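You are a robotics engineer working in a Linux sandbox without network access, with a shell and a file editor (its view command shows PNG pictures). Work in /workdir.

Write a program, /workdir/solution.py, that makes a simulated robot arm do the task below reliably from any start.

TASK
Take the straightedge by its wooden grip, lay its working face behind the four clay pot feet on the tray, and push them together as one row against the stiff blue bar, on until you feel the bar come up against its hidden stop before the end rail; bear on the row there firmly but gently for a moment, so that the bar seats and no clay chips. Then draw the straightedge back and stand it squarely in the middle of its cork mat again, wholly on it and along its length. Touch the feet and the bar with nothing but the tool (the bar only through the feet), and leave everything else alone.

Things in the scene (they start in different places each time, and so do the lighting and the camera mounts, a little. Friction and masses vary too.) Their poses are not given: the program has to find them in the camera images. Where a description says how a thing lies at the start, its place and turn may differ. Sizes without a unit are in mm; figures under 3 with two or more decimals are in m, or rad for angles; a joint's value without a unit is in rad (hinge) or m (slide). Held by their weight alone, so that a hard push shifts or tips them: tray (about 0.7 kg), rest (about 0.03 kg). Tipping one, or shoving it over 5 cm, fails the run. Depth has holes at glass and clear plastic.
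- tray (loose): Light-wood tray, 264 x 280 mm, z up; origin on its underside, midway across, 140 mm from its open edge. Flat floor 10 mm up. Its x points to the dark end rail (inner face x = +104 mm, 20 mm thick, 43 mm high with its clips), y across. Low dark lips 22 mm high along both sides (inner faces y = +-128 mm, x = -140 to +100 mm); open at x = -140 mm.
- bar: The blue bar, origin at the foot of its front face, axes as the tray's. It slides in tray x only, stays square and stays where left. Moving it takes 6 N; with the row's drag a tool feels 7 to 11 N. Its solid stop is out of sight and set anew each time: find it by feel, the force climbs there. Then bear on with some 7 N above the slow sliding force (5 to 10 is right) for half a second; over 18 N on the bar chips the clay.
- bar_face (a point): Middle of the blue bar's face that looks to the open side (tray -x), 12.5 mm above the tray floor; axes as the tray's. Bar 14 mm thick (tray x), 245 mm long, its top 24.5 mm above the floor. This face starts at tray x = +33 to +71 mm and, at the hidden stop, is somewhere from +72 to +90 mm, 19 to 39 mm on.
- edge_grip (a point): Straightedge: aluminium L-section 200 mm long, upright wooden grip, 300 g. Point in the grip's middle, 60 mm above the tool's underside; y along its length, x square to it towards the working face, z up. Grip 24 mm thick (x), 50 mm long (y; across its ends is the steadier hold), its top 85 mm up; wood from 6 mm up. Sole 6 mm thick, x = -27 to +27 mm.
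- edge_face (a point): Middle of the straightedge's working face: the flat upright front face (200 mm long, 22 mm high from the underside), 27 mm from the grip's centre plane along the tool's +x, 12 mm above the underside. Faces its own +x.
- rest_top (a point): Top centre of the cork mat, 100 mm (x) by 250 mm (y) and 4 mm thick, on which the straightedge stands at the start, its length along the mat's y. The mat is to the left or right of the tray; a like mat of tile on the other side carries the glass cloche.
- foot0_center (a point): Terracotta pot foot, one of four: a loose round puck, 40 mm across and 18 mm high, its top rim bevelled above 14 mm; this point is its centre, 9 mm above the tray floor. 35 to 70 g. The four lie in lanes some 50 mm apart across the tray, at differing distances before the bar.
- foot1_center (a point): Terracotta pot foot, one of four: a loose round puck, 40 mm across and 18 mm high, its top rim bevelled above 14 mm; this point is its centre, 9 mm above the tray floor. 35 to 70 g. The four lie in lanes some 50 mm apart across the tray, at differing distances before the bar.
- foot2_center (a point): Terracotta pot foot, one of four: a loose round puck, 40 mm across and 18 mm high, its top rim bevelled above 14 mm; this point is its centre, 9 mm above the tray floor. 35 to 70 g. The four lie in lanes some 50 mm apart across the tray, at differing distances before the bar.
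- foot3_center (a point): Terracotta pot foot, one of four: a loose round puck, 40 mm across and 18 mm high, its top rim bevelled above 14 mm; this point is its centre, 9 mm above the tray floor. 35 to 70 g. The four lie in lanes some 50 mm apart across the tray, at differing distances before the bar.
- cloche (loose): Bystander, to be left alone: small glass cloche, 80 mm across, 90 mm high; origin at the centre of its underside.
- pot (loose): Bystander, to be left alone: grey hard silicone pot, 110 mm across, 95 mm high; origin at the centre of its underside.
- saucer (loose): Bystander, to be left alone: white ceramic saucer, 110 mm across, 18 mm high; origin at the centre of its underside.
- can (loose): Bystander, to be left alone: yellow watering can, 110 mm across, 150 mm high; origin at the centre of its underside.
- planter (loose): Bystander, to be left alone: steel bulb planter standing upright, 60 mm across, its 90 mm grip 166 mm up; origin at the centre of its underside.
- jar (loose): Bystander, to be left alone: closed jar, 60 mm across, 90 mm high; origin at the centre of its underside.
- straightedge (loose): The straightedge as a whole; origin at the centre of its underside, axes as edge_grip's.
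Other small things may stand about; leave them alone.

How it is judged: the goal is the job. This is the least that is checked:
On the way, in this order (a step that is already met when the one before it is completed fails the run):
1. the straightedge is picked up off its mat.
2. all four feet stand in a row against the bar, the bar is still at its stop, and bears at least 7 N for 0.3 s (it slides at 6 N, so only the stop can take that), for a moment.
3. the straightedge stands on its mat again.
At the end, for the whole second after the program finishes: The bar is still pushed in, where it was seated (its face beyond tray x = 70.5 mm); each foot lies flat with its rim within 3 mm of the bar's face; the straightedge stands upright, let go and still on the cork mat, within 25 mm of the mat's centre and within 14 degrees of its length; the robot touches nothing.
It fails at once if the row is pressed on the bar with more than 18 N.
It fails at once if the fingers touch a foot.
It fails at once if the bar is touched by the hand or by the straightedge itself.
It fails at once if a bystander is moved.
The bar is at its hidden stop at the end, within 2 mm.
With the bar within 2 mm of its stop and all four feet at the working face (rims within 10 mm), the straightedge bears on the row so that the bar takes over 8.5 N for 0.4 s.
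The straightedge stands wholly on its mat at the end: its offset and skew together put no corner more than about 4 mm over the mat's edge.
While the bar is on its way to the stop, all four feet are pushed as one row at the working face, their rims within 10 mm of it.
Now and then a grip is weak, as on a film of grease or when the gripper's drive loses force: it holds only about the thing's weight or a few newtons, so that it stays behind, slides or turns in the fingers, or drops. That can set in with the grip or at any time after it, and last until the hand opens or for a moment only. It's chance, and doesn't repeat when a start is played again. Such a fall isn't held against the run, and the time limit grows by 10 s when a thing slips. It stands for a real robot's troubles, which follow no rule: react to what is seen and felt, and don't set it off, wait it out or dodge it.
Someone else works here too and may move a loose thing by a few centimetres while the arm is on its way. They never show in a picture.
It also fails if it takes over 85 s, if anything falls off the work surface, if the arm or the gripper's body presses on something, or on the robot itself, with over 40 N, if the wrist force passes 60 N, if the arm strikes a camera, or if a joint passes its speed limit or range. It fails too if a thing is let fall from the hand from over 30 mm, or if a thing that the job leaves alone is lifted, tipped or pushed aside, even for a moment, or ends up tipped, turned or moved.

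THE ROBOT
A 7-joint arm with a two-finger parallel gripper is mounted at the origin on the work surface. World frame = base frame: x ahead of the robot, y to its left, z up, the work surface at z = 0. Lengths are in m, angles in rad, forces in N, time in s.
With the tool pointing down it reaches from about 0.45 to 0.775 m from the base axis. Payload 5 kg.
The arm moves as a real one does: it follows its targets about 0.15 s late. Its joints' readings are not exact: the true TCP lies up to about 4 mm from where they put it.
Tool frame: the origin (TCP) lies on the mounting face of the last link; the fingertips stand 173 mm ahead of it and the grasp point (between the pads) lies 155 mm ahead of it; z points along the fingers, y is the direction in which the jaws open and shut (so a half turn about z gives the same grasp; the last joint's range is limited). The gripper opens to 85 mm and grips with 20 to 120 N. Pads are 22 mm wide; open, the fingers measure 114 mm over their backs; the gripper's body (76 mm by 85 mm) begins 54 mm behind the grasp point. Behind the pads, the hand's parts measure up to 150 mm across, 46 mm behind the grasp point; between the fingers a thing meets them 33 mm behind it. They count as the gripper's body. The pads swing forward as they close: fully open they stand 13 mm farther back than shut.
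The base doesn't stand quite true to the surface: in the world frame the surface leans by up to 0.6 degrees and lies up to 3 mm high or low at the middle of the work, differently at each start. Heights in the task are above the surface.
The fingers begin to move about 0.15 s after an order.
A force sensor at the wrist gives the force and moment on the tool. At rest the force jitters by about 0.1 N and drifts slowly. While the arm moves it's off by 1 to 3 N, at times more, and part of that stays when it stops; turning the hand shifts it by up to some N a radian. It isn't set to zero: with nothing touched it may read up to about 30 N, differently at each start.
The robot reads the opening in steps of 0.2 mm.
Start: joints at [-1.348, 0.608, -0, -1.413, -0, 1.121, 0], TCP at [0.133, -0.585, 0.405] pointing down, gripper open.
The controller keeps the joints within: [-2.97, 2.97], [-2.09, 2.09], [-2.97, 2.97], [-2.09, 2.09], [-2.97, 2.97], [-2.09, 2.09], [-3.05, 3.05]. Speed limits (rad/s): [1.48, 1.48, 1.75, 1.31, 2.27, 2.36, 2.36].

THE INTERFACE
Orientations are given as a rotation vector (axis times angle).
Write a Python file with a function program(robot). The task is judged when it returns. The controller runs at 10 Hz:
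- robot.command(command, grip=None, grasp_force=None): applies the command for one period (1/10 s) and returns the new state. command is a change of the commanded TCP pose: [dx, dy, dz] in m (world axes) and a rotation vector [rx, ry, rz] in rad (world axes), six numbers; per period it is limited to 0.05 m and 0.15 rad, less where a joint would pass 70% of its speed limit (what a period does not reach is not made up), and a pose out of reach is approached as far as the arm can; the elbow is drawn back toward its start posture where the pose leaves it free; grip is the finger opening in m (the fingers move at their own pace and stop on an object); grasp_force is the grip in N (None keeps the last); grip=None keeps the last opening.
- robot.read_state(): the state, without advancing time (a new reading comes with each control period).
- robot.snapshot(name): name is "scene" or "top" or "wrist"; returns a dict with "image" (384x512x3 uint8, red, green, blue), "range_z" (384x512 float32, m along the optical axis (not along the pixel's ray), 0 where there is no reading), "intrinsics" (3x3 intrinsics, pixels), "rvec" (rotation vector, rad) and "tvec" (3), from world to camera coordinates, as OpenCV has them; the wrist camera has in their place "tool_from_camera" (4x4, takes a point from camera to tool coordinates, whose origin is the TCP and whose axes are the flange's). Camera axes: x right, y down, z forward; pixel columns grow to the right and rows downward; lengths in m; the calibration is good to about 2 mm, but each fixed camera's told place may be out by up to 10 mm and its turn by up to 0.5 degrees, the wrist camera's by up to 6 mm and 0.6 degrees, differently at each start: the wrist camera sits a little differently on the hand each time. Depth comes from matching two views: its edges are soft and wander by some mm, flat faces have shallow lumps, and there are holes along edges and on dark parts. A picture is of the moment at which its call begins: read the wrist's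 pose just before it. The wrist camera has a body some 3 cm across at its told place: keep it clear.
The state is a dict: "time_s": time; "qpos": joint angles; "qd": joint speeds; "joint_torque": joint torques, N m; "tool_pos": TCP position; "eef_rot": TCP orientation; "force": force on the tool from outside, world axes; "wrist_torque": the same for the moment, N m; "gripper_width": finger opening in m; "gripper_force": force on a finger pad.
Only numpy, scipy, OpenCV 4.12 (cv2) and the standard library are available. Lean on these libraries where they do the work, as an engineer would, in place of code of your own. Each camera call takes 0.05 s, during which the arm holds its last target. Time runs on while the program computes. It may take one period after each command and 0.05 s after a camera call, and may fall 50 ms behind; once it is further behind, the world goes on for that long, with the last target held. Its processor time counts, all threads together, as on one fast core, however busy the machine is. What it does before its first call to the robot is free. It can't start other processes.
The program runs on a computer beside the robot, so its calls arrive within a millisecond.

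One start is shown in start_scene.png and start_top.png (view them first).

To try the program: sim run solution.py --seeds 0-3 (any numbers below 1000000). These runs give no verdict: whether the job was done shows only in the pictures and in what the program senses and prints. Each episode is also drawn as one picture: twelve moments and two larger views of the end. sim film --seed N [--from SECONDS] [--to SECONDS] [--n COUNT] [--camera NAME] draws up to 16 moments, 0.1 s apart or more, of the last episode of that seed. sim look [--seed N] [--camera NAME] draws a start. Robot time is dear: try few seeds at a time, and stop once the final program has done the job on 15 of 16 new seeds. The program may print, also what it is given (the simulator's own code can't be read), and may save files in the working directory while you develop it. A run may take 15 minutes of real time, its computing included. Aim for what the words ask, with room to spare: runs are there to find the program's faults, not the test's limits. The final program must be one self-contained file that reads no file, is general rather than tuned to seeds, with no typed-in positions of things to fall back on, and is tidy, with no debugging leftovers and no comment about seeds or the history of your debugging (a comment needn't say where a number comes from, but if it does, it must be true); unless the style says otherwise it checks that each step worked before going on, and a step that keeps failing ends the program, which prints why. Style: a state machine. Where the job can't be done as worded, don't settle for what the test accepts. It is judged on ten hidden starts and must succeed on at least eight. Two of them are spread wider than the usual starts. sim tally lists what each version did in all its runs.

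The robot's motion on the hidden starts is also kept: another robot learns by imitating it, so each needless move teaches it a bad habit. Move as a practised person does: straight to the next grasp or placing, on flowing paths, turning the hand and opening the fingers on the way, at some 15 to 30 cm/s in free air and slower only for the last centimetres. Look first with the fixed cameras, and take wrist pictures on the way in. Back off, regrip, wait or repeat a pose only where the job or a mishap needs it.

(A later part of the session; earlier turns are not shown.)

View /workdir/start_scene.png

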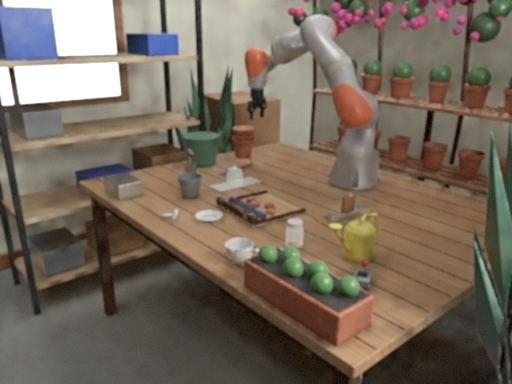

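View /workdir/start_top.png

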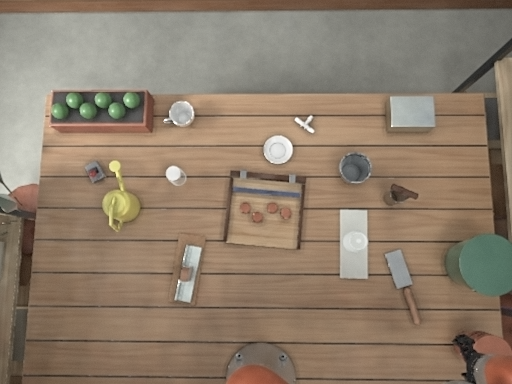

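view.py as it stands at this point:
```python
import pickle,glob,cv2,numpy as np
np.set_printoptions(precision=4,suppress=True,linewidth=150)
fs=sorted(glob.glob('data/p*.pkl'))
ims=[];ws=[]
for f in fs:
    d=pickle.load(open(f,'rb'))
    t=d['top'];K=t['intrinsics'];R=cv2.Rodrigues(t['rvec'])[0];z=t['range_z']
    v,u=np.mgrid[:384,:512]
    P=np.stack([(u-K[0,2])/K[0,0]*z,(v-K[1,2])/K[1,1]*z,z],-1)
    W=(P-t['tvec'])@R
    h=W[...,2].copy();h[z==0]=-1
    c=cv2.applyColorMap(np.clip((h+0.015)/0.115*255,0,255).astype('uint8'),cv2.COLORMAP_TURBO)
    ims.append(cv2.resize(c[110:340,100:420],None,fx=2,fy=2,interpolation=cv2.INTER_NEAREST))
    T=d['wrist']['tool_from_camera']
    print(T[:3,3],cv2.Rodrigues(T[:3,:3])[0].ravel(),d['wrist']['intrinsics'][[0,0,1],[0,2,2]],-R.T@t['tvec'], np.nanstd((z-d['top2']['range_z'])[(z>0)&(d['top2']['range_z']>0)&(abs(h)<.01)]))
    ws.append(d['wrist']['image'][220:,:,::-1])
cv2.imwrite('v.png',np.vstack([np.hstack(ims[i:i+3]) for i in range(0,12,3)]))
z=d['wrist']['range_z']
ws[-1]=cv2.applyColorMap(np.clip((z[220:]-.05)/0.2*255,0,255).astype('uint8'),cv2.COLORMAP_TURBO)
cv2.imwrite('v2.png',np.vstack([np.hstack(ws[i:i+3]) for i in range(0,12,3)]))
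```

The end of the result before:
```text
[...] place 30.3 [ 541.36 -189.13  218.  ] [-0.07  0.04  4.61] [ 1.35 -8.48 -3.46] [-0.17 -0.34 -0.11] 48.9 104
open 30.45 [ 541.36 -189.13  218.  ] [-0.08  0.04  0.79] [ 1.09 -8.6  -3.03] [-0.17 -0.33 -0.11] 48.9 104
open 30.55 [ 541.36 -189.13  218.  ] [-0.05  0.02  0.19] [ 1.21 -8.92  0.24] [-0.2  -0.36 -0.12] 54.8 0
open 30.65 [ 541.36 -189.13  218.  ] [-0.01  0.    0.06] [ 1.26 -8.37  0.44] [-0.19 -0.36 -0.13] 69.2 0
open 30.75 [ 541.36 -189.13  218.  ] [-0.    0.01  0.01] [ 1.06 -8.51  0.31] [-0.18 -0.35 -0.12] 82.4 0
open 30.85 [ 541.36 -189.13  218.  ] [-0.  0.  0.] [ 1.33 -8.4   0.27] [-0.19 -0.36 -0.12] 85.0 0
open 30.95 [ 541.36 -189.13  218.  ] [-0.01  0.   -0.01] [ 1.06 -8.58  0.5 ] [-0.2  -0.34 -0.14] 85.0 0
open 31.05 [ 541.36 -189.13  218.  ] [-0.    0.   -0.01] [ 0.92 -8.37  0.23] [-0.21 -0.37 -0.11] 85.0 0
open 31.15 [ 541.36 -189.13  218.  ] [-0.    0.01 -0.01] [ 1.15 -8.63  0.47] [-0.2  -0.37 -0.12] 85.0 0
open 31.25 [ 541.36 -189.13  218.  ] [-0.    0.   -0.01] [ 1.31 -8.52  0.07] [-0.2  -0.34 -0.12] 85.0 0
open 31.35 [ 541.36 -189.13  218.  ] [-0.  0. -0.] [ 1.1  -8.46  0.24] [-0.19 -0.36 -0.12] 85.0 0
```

```bash
cd /workdir; cat > view.py <<'E'
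import pickle,cv2,numpy as np,sys
from scipy.spatial.transform import Rotation as Rot
D=pickle.load(open('data/r0.pkl','rb'));P=D['pics']
idx=[6,8,10,13,16,17,20,26,29,33,38,42]
ims=[];hs=[]
for i in idx:
    tag,s,t=P[i];ims.append(t['image'][...,::-1])
    K=t['intrinsics'];z=t['range_z'];v,u=np.mgrid[:384,:512]
    Q=np.stack([(u-K[0,2])/K[0,0]*z,(v-K[1,2])/K[1,1]*z,z],-1);T=t['tool_from_camera']
    W=(Q@T[:3,:3].T+T[:3,3])@Rot.from_rotvec(s['eef_rot']).as_matrix().T+s['tool_pos']
    h=W[...,2];h[z==0]=-1
    hs.append(cv2.applyColorMap(np.clip((h+0.01)/0.06*255,0,255).astype('uint8'),cv2.COLORMAP_TURBO))
cv2.imwrite('v.png',np.vstack([np.hstack(ims[i:i+3]) for i in range(0,12,3)]))
cv2.imwrite('v2.png',np.vstack([np.hstack(hs[i:i+3]) for i in range(0,12,3)]))
E
python3 view.py
```

View /workdir/v.png

View /workdir/v2.png

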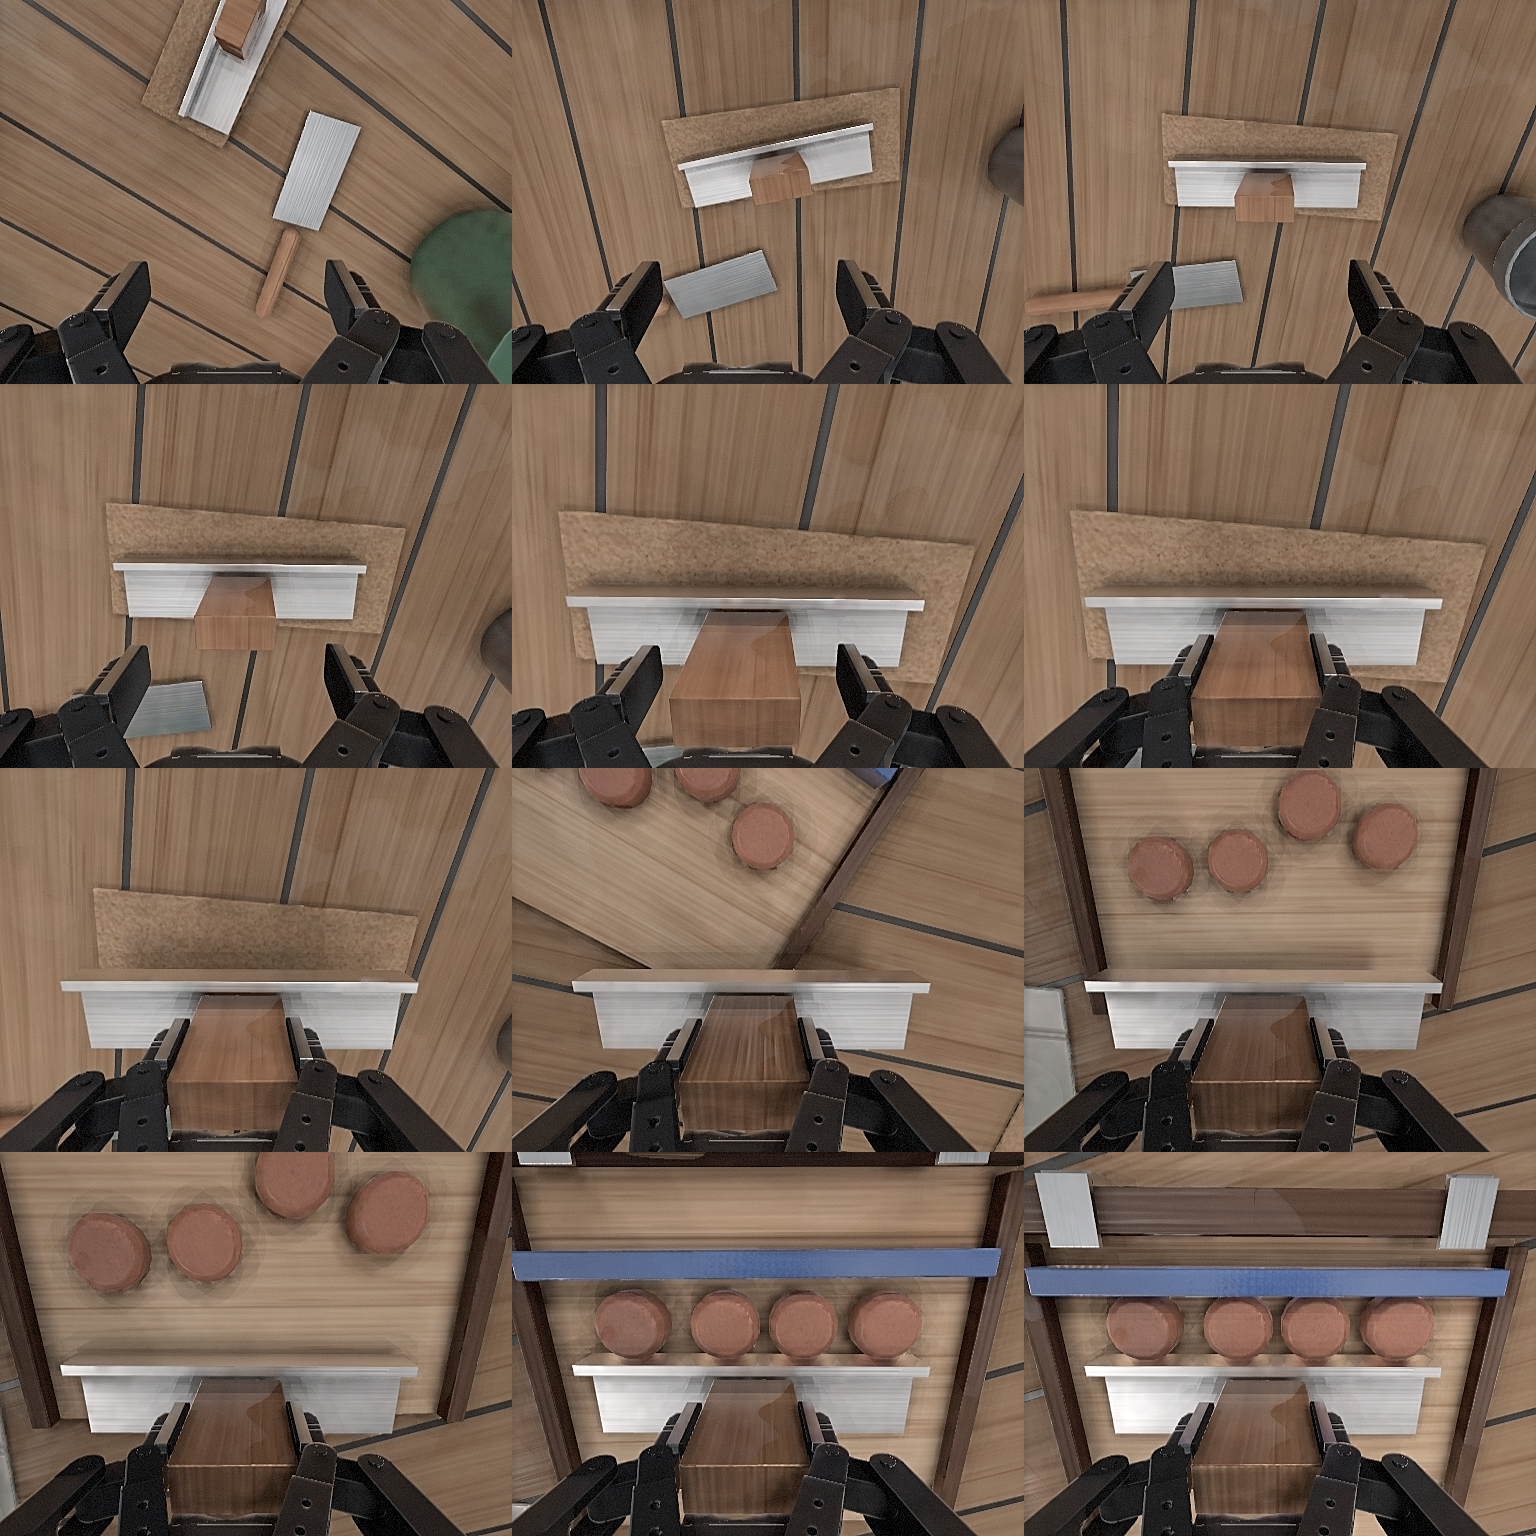

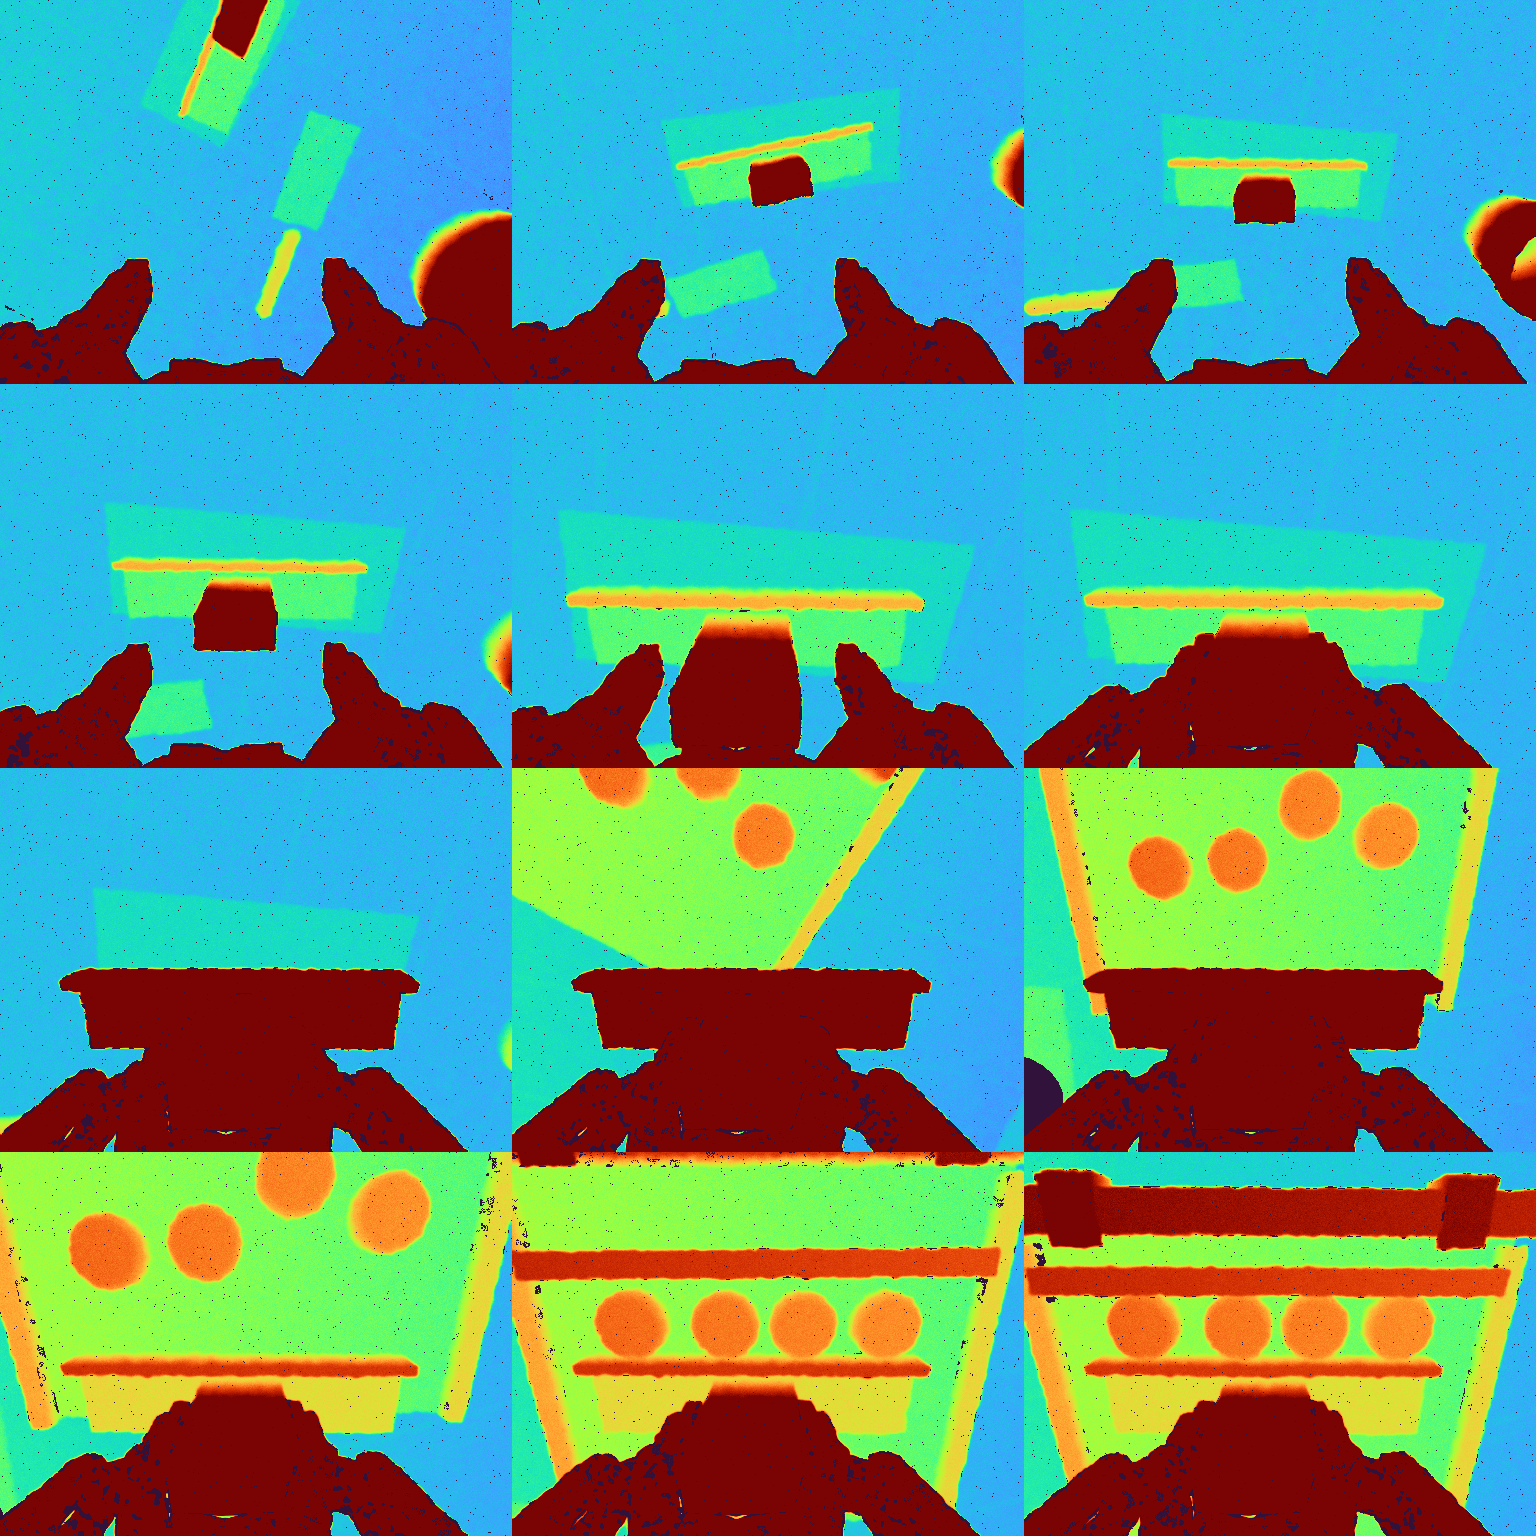

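```bash
cd /workdir; cat > view.py <<'E'
import pickle,glob,cv2,numpy as np
np.set_printoptions(precision=1,suppress=True,linewidth=150)
def cloud(t):
    K=t['intrinsics'];z=t['range_z'];v,u=np.mgrid[:384,:512]
    Q=np.stack([(u-K[0,2])/K[0,0]*z,(v-K[1,2])/K[1,1]*z,z],-1);T=t['tool_from_camera']
    return (Q@T[:3,:3].T+T[:3,3])[z>0]*1000
def plot(a,b,c,a0,b0,w,h,s=4):
    im=np.full((h*s,w*s,3),255,'uint8')
    for g in range(-200,300,10):
        cv2.line(im,((g-a0)*s,0),((g-a0)*s,h*s),(150,150,150) if g%50==0 else (220,220,220));cv2.line(im,(0,(g-b0)*s),(w*s,(g-b0)*s),(150,150,150) if g%50==0 else (220,220,220))
    x=((a-a0)*s).astype(int);y=((b-b0)*s).astype(int);k=(x>=0)&(x<w*s)&(y>=0)&(y<h*s)
    im[y[k],x[k]]=np.where(c[k,None],(255,0,0),(0,0,255));return im
rows=[]
for f in sorted(glob.glob('data/p*.pkl'))[:6]:
    P=cloud(pickle.load(open(f,'rb'))['wrist']);P=P[(P[:,2]<190)&(P[:,2]>120)]
    rows.append(np.hstack([plot(P[:,0],P[:,2],P[:,1]>0,-25,115,55,60),plot(P[:,1],P[:,2],P[:,1]>0,-70,115,140,60)]))
D=pickle.load(open('data/r0.pkl','rb'))['pics']
P=cloud(D[20][2]);Q=P[abs(P[:,1])<18];P=P[(abs(P[:,1])>50)&(abs(P[:,1])<90)]
b=np.hstack([plot(Q[:,0],Q[:,2],Q[:,1]>0,-45,110,195,115),plot(P[:,0],P[:,2],P[:,1]>0,-45,110,195,115)])
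cv2.imwrite('v.png',np.vstack([np.hstack(rows[i:i+2]) for i in (0,2,4)]+[b]))
E
python3 view.py
```

View /workdir/v.png

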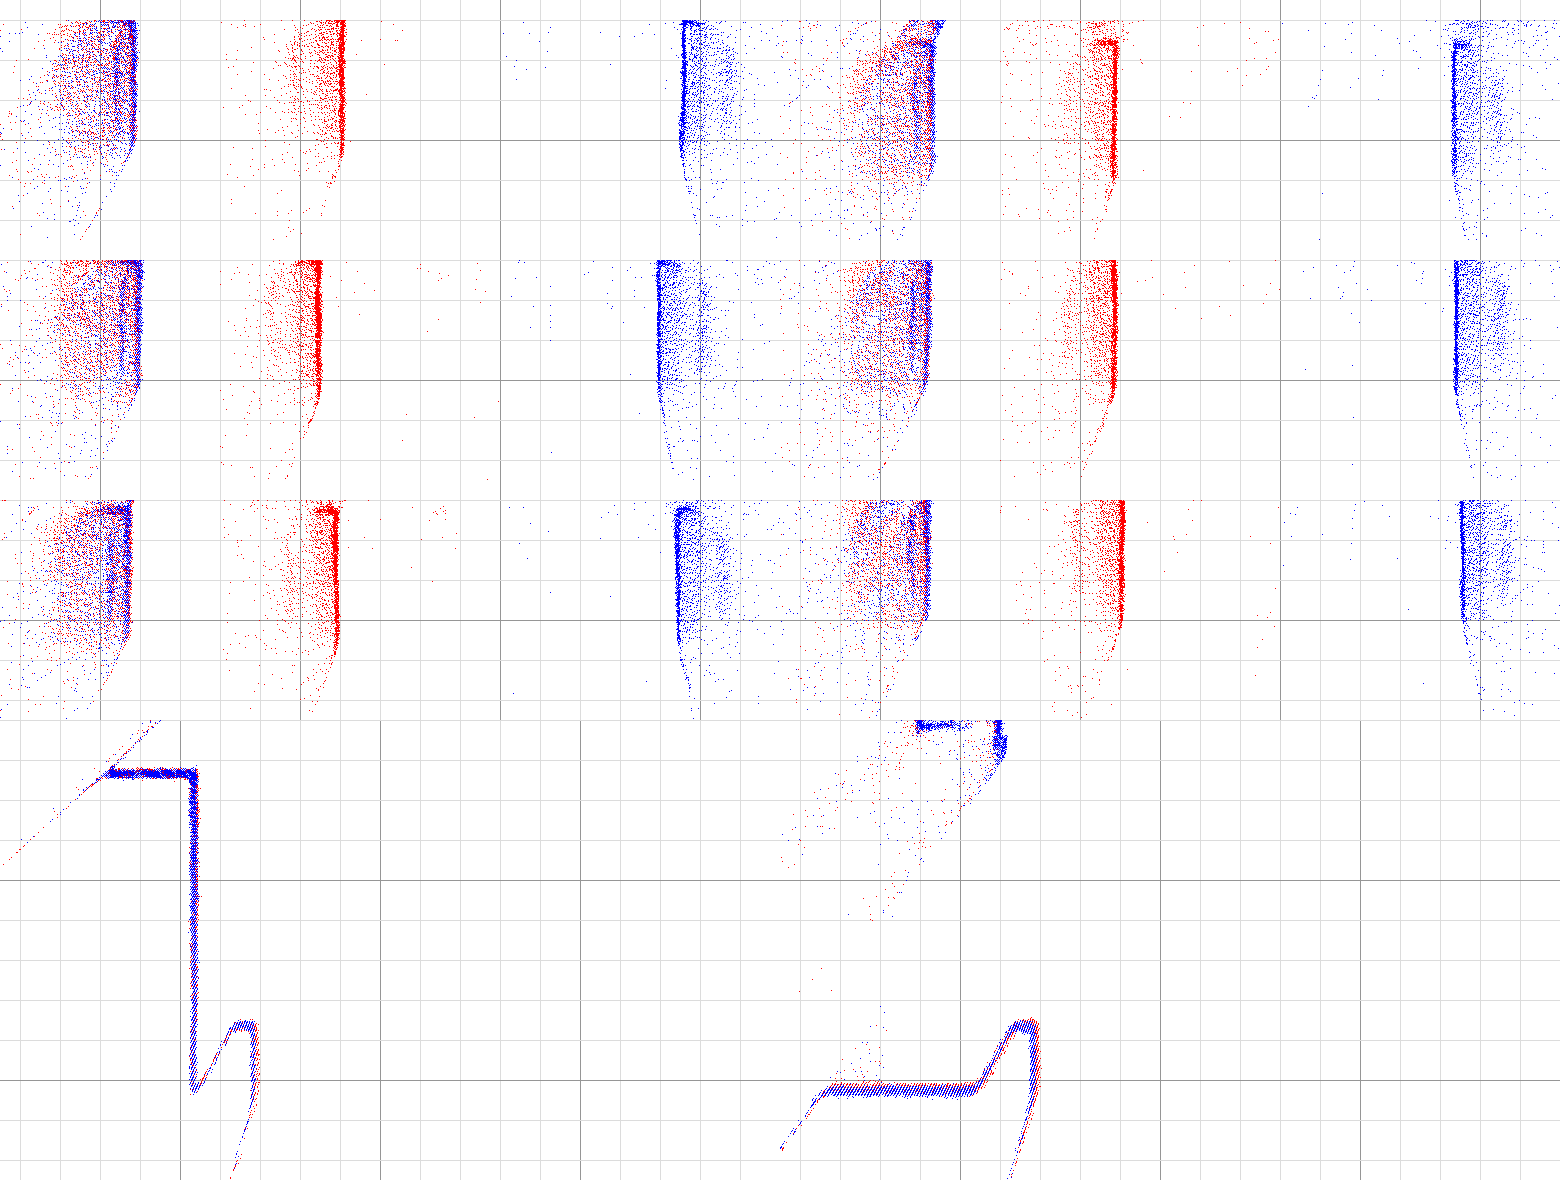

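```bash
cd /workdir; cat > view.py <<'E'
import pickle,glob,cv2,numpy as np
from scipy import ndimage
np.set_printoptions(precision=1,suppress=True,linewidth=150,legacy='1.25')
def cloud(t):
    K=t['intrinsics'];z=t['range_z'];v,u=np.mgrid[:384,:512]
    Q=np.stack([(u-K[0,2])/K[0,0]*z,(v-K[1,2])/K[1,1]*z,z],-1);T=t['tool_from_camera']
    return (Q@T[:3,:3].T+T[:3,3])[z>0]*1000
def mode(a,w=.6):
    e=np.arange(a.min()-1,a.max()+1,.1);h=ndimage.gaussian_filter1d(np.histogram(a,e)[0]*1.,w*10);return e[h.argmax()]+.05
out=[]
D=pickle.load(open('data/r0.pkl','rb'))['pics']
for t in [pickle.load(open(f,'rb'))['wrist'] for f in sorted(glob.glob('data/p*.pkl'))]+[D[i][2] for i in (0,2,3,4,5,6,7,8)]:
    A=cloud(t);P=A[(A[:,2]>130)&(A[:,2]<150)&(abs(A[:,0])<25)&(abs(A[:,1])<65)]
    yl,yr=mode(P[P[:,1]<0,1]),mode(P[P[:,1]>0,1]);y=(yl+yr)/2
    Q=P[(abs(P[:,1]-y)>(yr-yl)/2+1)&(abs(P[:,1]-y)<(yr-yl)/2+6)];x=mode(Q[:,0])
    F=A[(abs(abs(A[:,1]-y)-(yr-yl)/2-3)<3)&(abs(A[:,0]-x)<1.5)&(A[:,2]>130)&(A[:,2]<180)]
    # silhouette
    C=t['tool_from_camera'][:3,3]*1000
    S=A[(abs(abs(A[:,1]-y)-(yr-yl)/2-3)<4)&(abs(A[:,0]-x)<8)&(A[:,2]>130)&(A[:,2]<175)]
    zs=C[2]+(S[:,2]-C[2])*(x-C[0])/(S[:,0]-C[0])
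    B=A[(abs(A[:,1]-y)<12)&(A[:,2]<125)&(A[:,2]>60)]
    out.append([x,y,yr-yl,np.percentile(F[:,2],98),np.percentile(zs,99.5),mode(B[:,2]),len(B),mode(B[:,0])]);print(np.array(out[-1]))
print(np.mean(out[:12],0))
E
python3 view.py
```

```text
[   8.4    3.2   85.6  151.7  152.6   91.5 1629.     8.2]
[  12.9    1.1   84.9  157.8  158.7   93.9 4156.    12.9]
[   9.5   -2.7   85.2  152.1  153.4   90.  1779.     9.5]
[  11.8    1.4   85.6  151.3  152.1   89.4 2172.    12. ]
[   7.1    1.8   85.6  154.5  154.8   93.4 1849.     6.9]
[  11.8    3.1   85.6  149.4  150.2   88.4 1754.    11.5]
[  15.7    2.6   85.7  156.1  157.2   90.  4344.    15.7]
[  11.3   -0.6   85.7  152.4  152.9   88.8 2437.    11.6]
[   9.8   -1.1   86.2  153.4  153.8   90.5 1779.     9.6]
[   8.1   -2.6   85.4  156.   156.7   93.  2382.     7.9]
[   6.3    2.5   86.1  156.2  157.1   95.  1711.     6.2]
[  11.9    3.6   85.2  151.6  152.    90.  2261.    11.4]
[   8.3    3.1   85.6  151.6  152.7   91.5 1638.     8.1]
[   8.3    3.1   85.5  151.3  151.8   91.3 1670.     8.2]
[   8.5    3.1   85.5  151.5  152.5   91.4 1535.     8.1]
[   8.4    3.1   85.6  151.7  152.5   91.3 1669.     8.2]
[   8.5    3.1   85.6  151.6  152.4   91.4 1661.     8.2]
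[   8.4    3.2   85.8  151.8  152.6   91.4 1715.     8.1]
[   8.4    3.1   85.6  151.2  152.5   91.4 1668.     8.1]
[   8.4    3.1   85.5  151.5  152.6   91.3 1681.     8.2]
[  10.4    1.    85.6  153.5  154.3   91.2 2354.4   10.3]
```

```bash
cd /workdir; cat > v3.py <<'E'
exec(open('view.py').read().split('out=[]')[0])
from scipy.spatial.transform import Rotation as Rot
o=[]
for f in sorted(glob.glob('data/p*.pkl')):
    d=pickle.load(open(f,'rb'));A=cloud(d['wrist']);s=d['s'];B=A[(abs(A[:,1])<12)&(A[:,2]<125)&(A[:,2]>60)]
    P=A[abs(A[:,2]-405)<20];M=np.c_[P[:,:2],np.ones(len(P))];k=np.ones(len(P),bool)
    for tol in (5,3,2): p=np.linalg.lstsq(M[k],P[k,2],rcond=None)[0];k=abs(M@p-P[:,2])<tol
    o.append([p[0]*57.3,p[1]*57.3,404.7-p[2],404.7-p[2]+mode(B[:,2])-91.2]);print(np.round(o[-1],2))
print(np.mean(o,0))
D=pickle.load(open('data/r0.pkl','rb'))['pics']
cv2.imwrite('v.png',cv2.resize(np.vstack([D[16][2]['image'][200:,100:400,::-1],D[17][2]['image'][200:,100:400,::-1]]),None,fx=3,fy=3,interpolation=cv2.INTER_CUBIC))
for i in (10,13,16,20,29,33):
    A=cloud(D[i][2]);z=D[i][1]['tool_pos'][2]*1000
    P=A[abs(A[:,2]-z)<12];M=np.c_[P[:,:2],np.ones(len(P))];k=np.ones(len(P),bool)
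    for tol in (5,3,2,1.5,1,1): p=np.linalg.lstsq(M[k],P[k,2],rcond=None)[0];k=abs(M@p-P[:,2])<tol
    print(z,np.round(p[:2]*57.3,2).tolist(),z-p[2],np.std((M@p-P[:,2])[k]))
E
python3 v3.py
```

View /workdir/v.png

```text
[0.2 0.8 3.9 4.1]
[-0.1  0.   6.8  8.4]
[-0.  -0.1  9.5  8.2]
[-0.1  1.1 -3.8 -5.6]
[ 0.1  0.1 -3.7 -1.7]
[ 0.1  0.1 13.  10.1]
[ 0.2  0.3 -5.3 -6.5]
[ 0.5  0.5 -1.6 -3.9]
[-0.1 -0.3  3.   2.3]
[0.1 0.2 3.3 5.1]
[-0.4 -0.1 -4.  -0.2]
[-0.7 -0.3 10.4  9.2]
[-0.   0.2  2.6  2.5]
359.9799800950195 [-0.07, 0.16] 4.927329534511614 0.5166601308100651
289.997037160162 [-0.03, 0.16] 4.975734610400707 0.5025631862462921
217.00536911691998 [-0.0, 0.17] 5.026233289372783 0.496492751361468
269.88905482505515 [-0.0, 0.15] 5.027880572830895 0.5012110853482952
269.8841159932414 [0.04, 1.12] 7.599733331898733 0.4919907417227232
228.9013245213714 [0.05, 1.11] 7.666959479487417 0.47790623782636416
```

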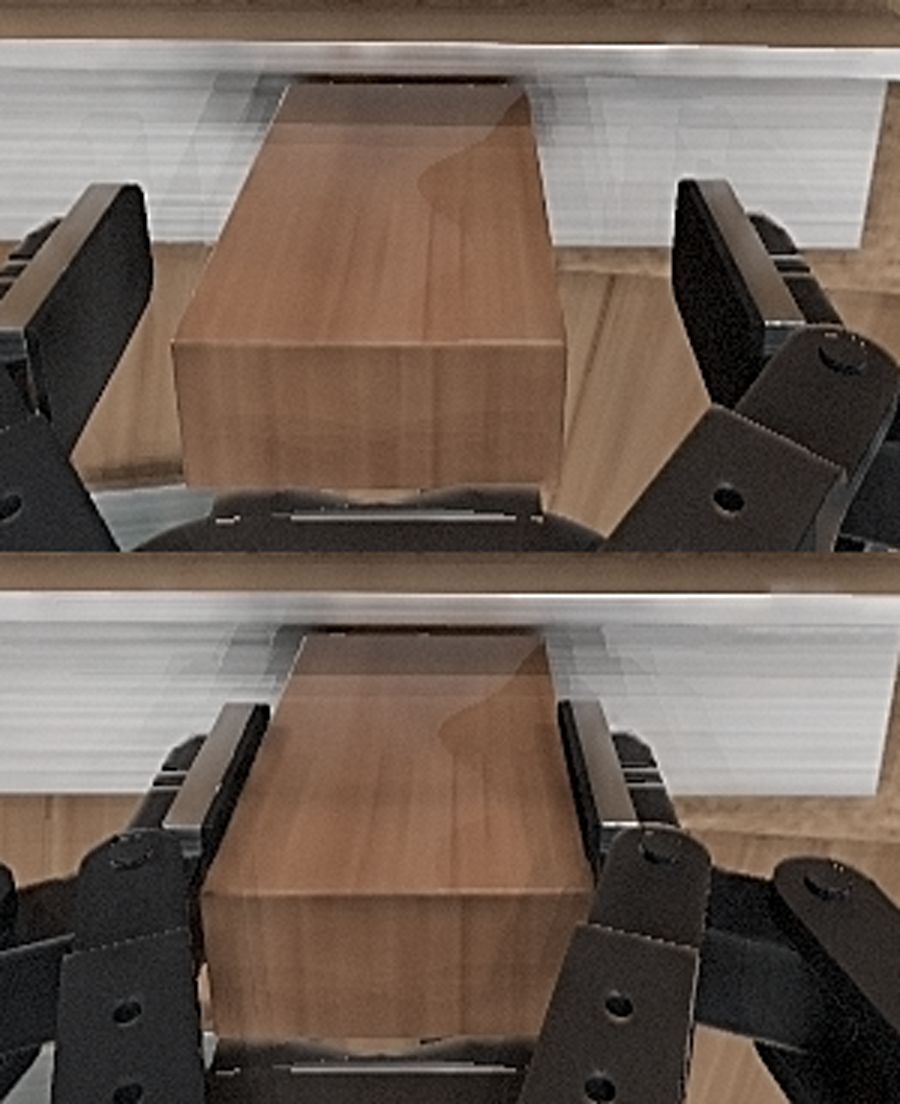

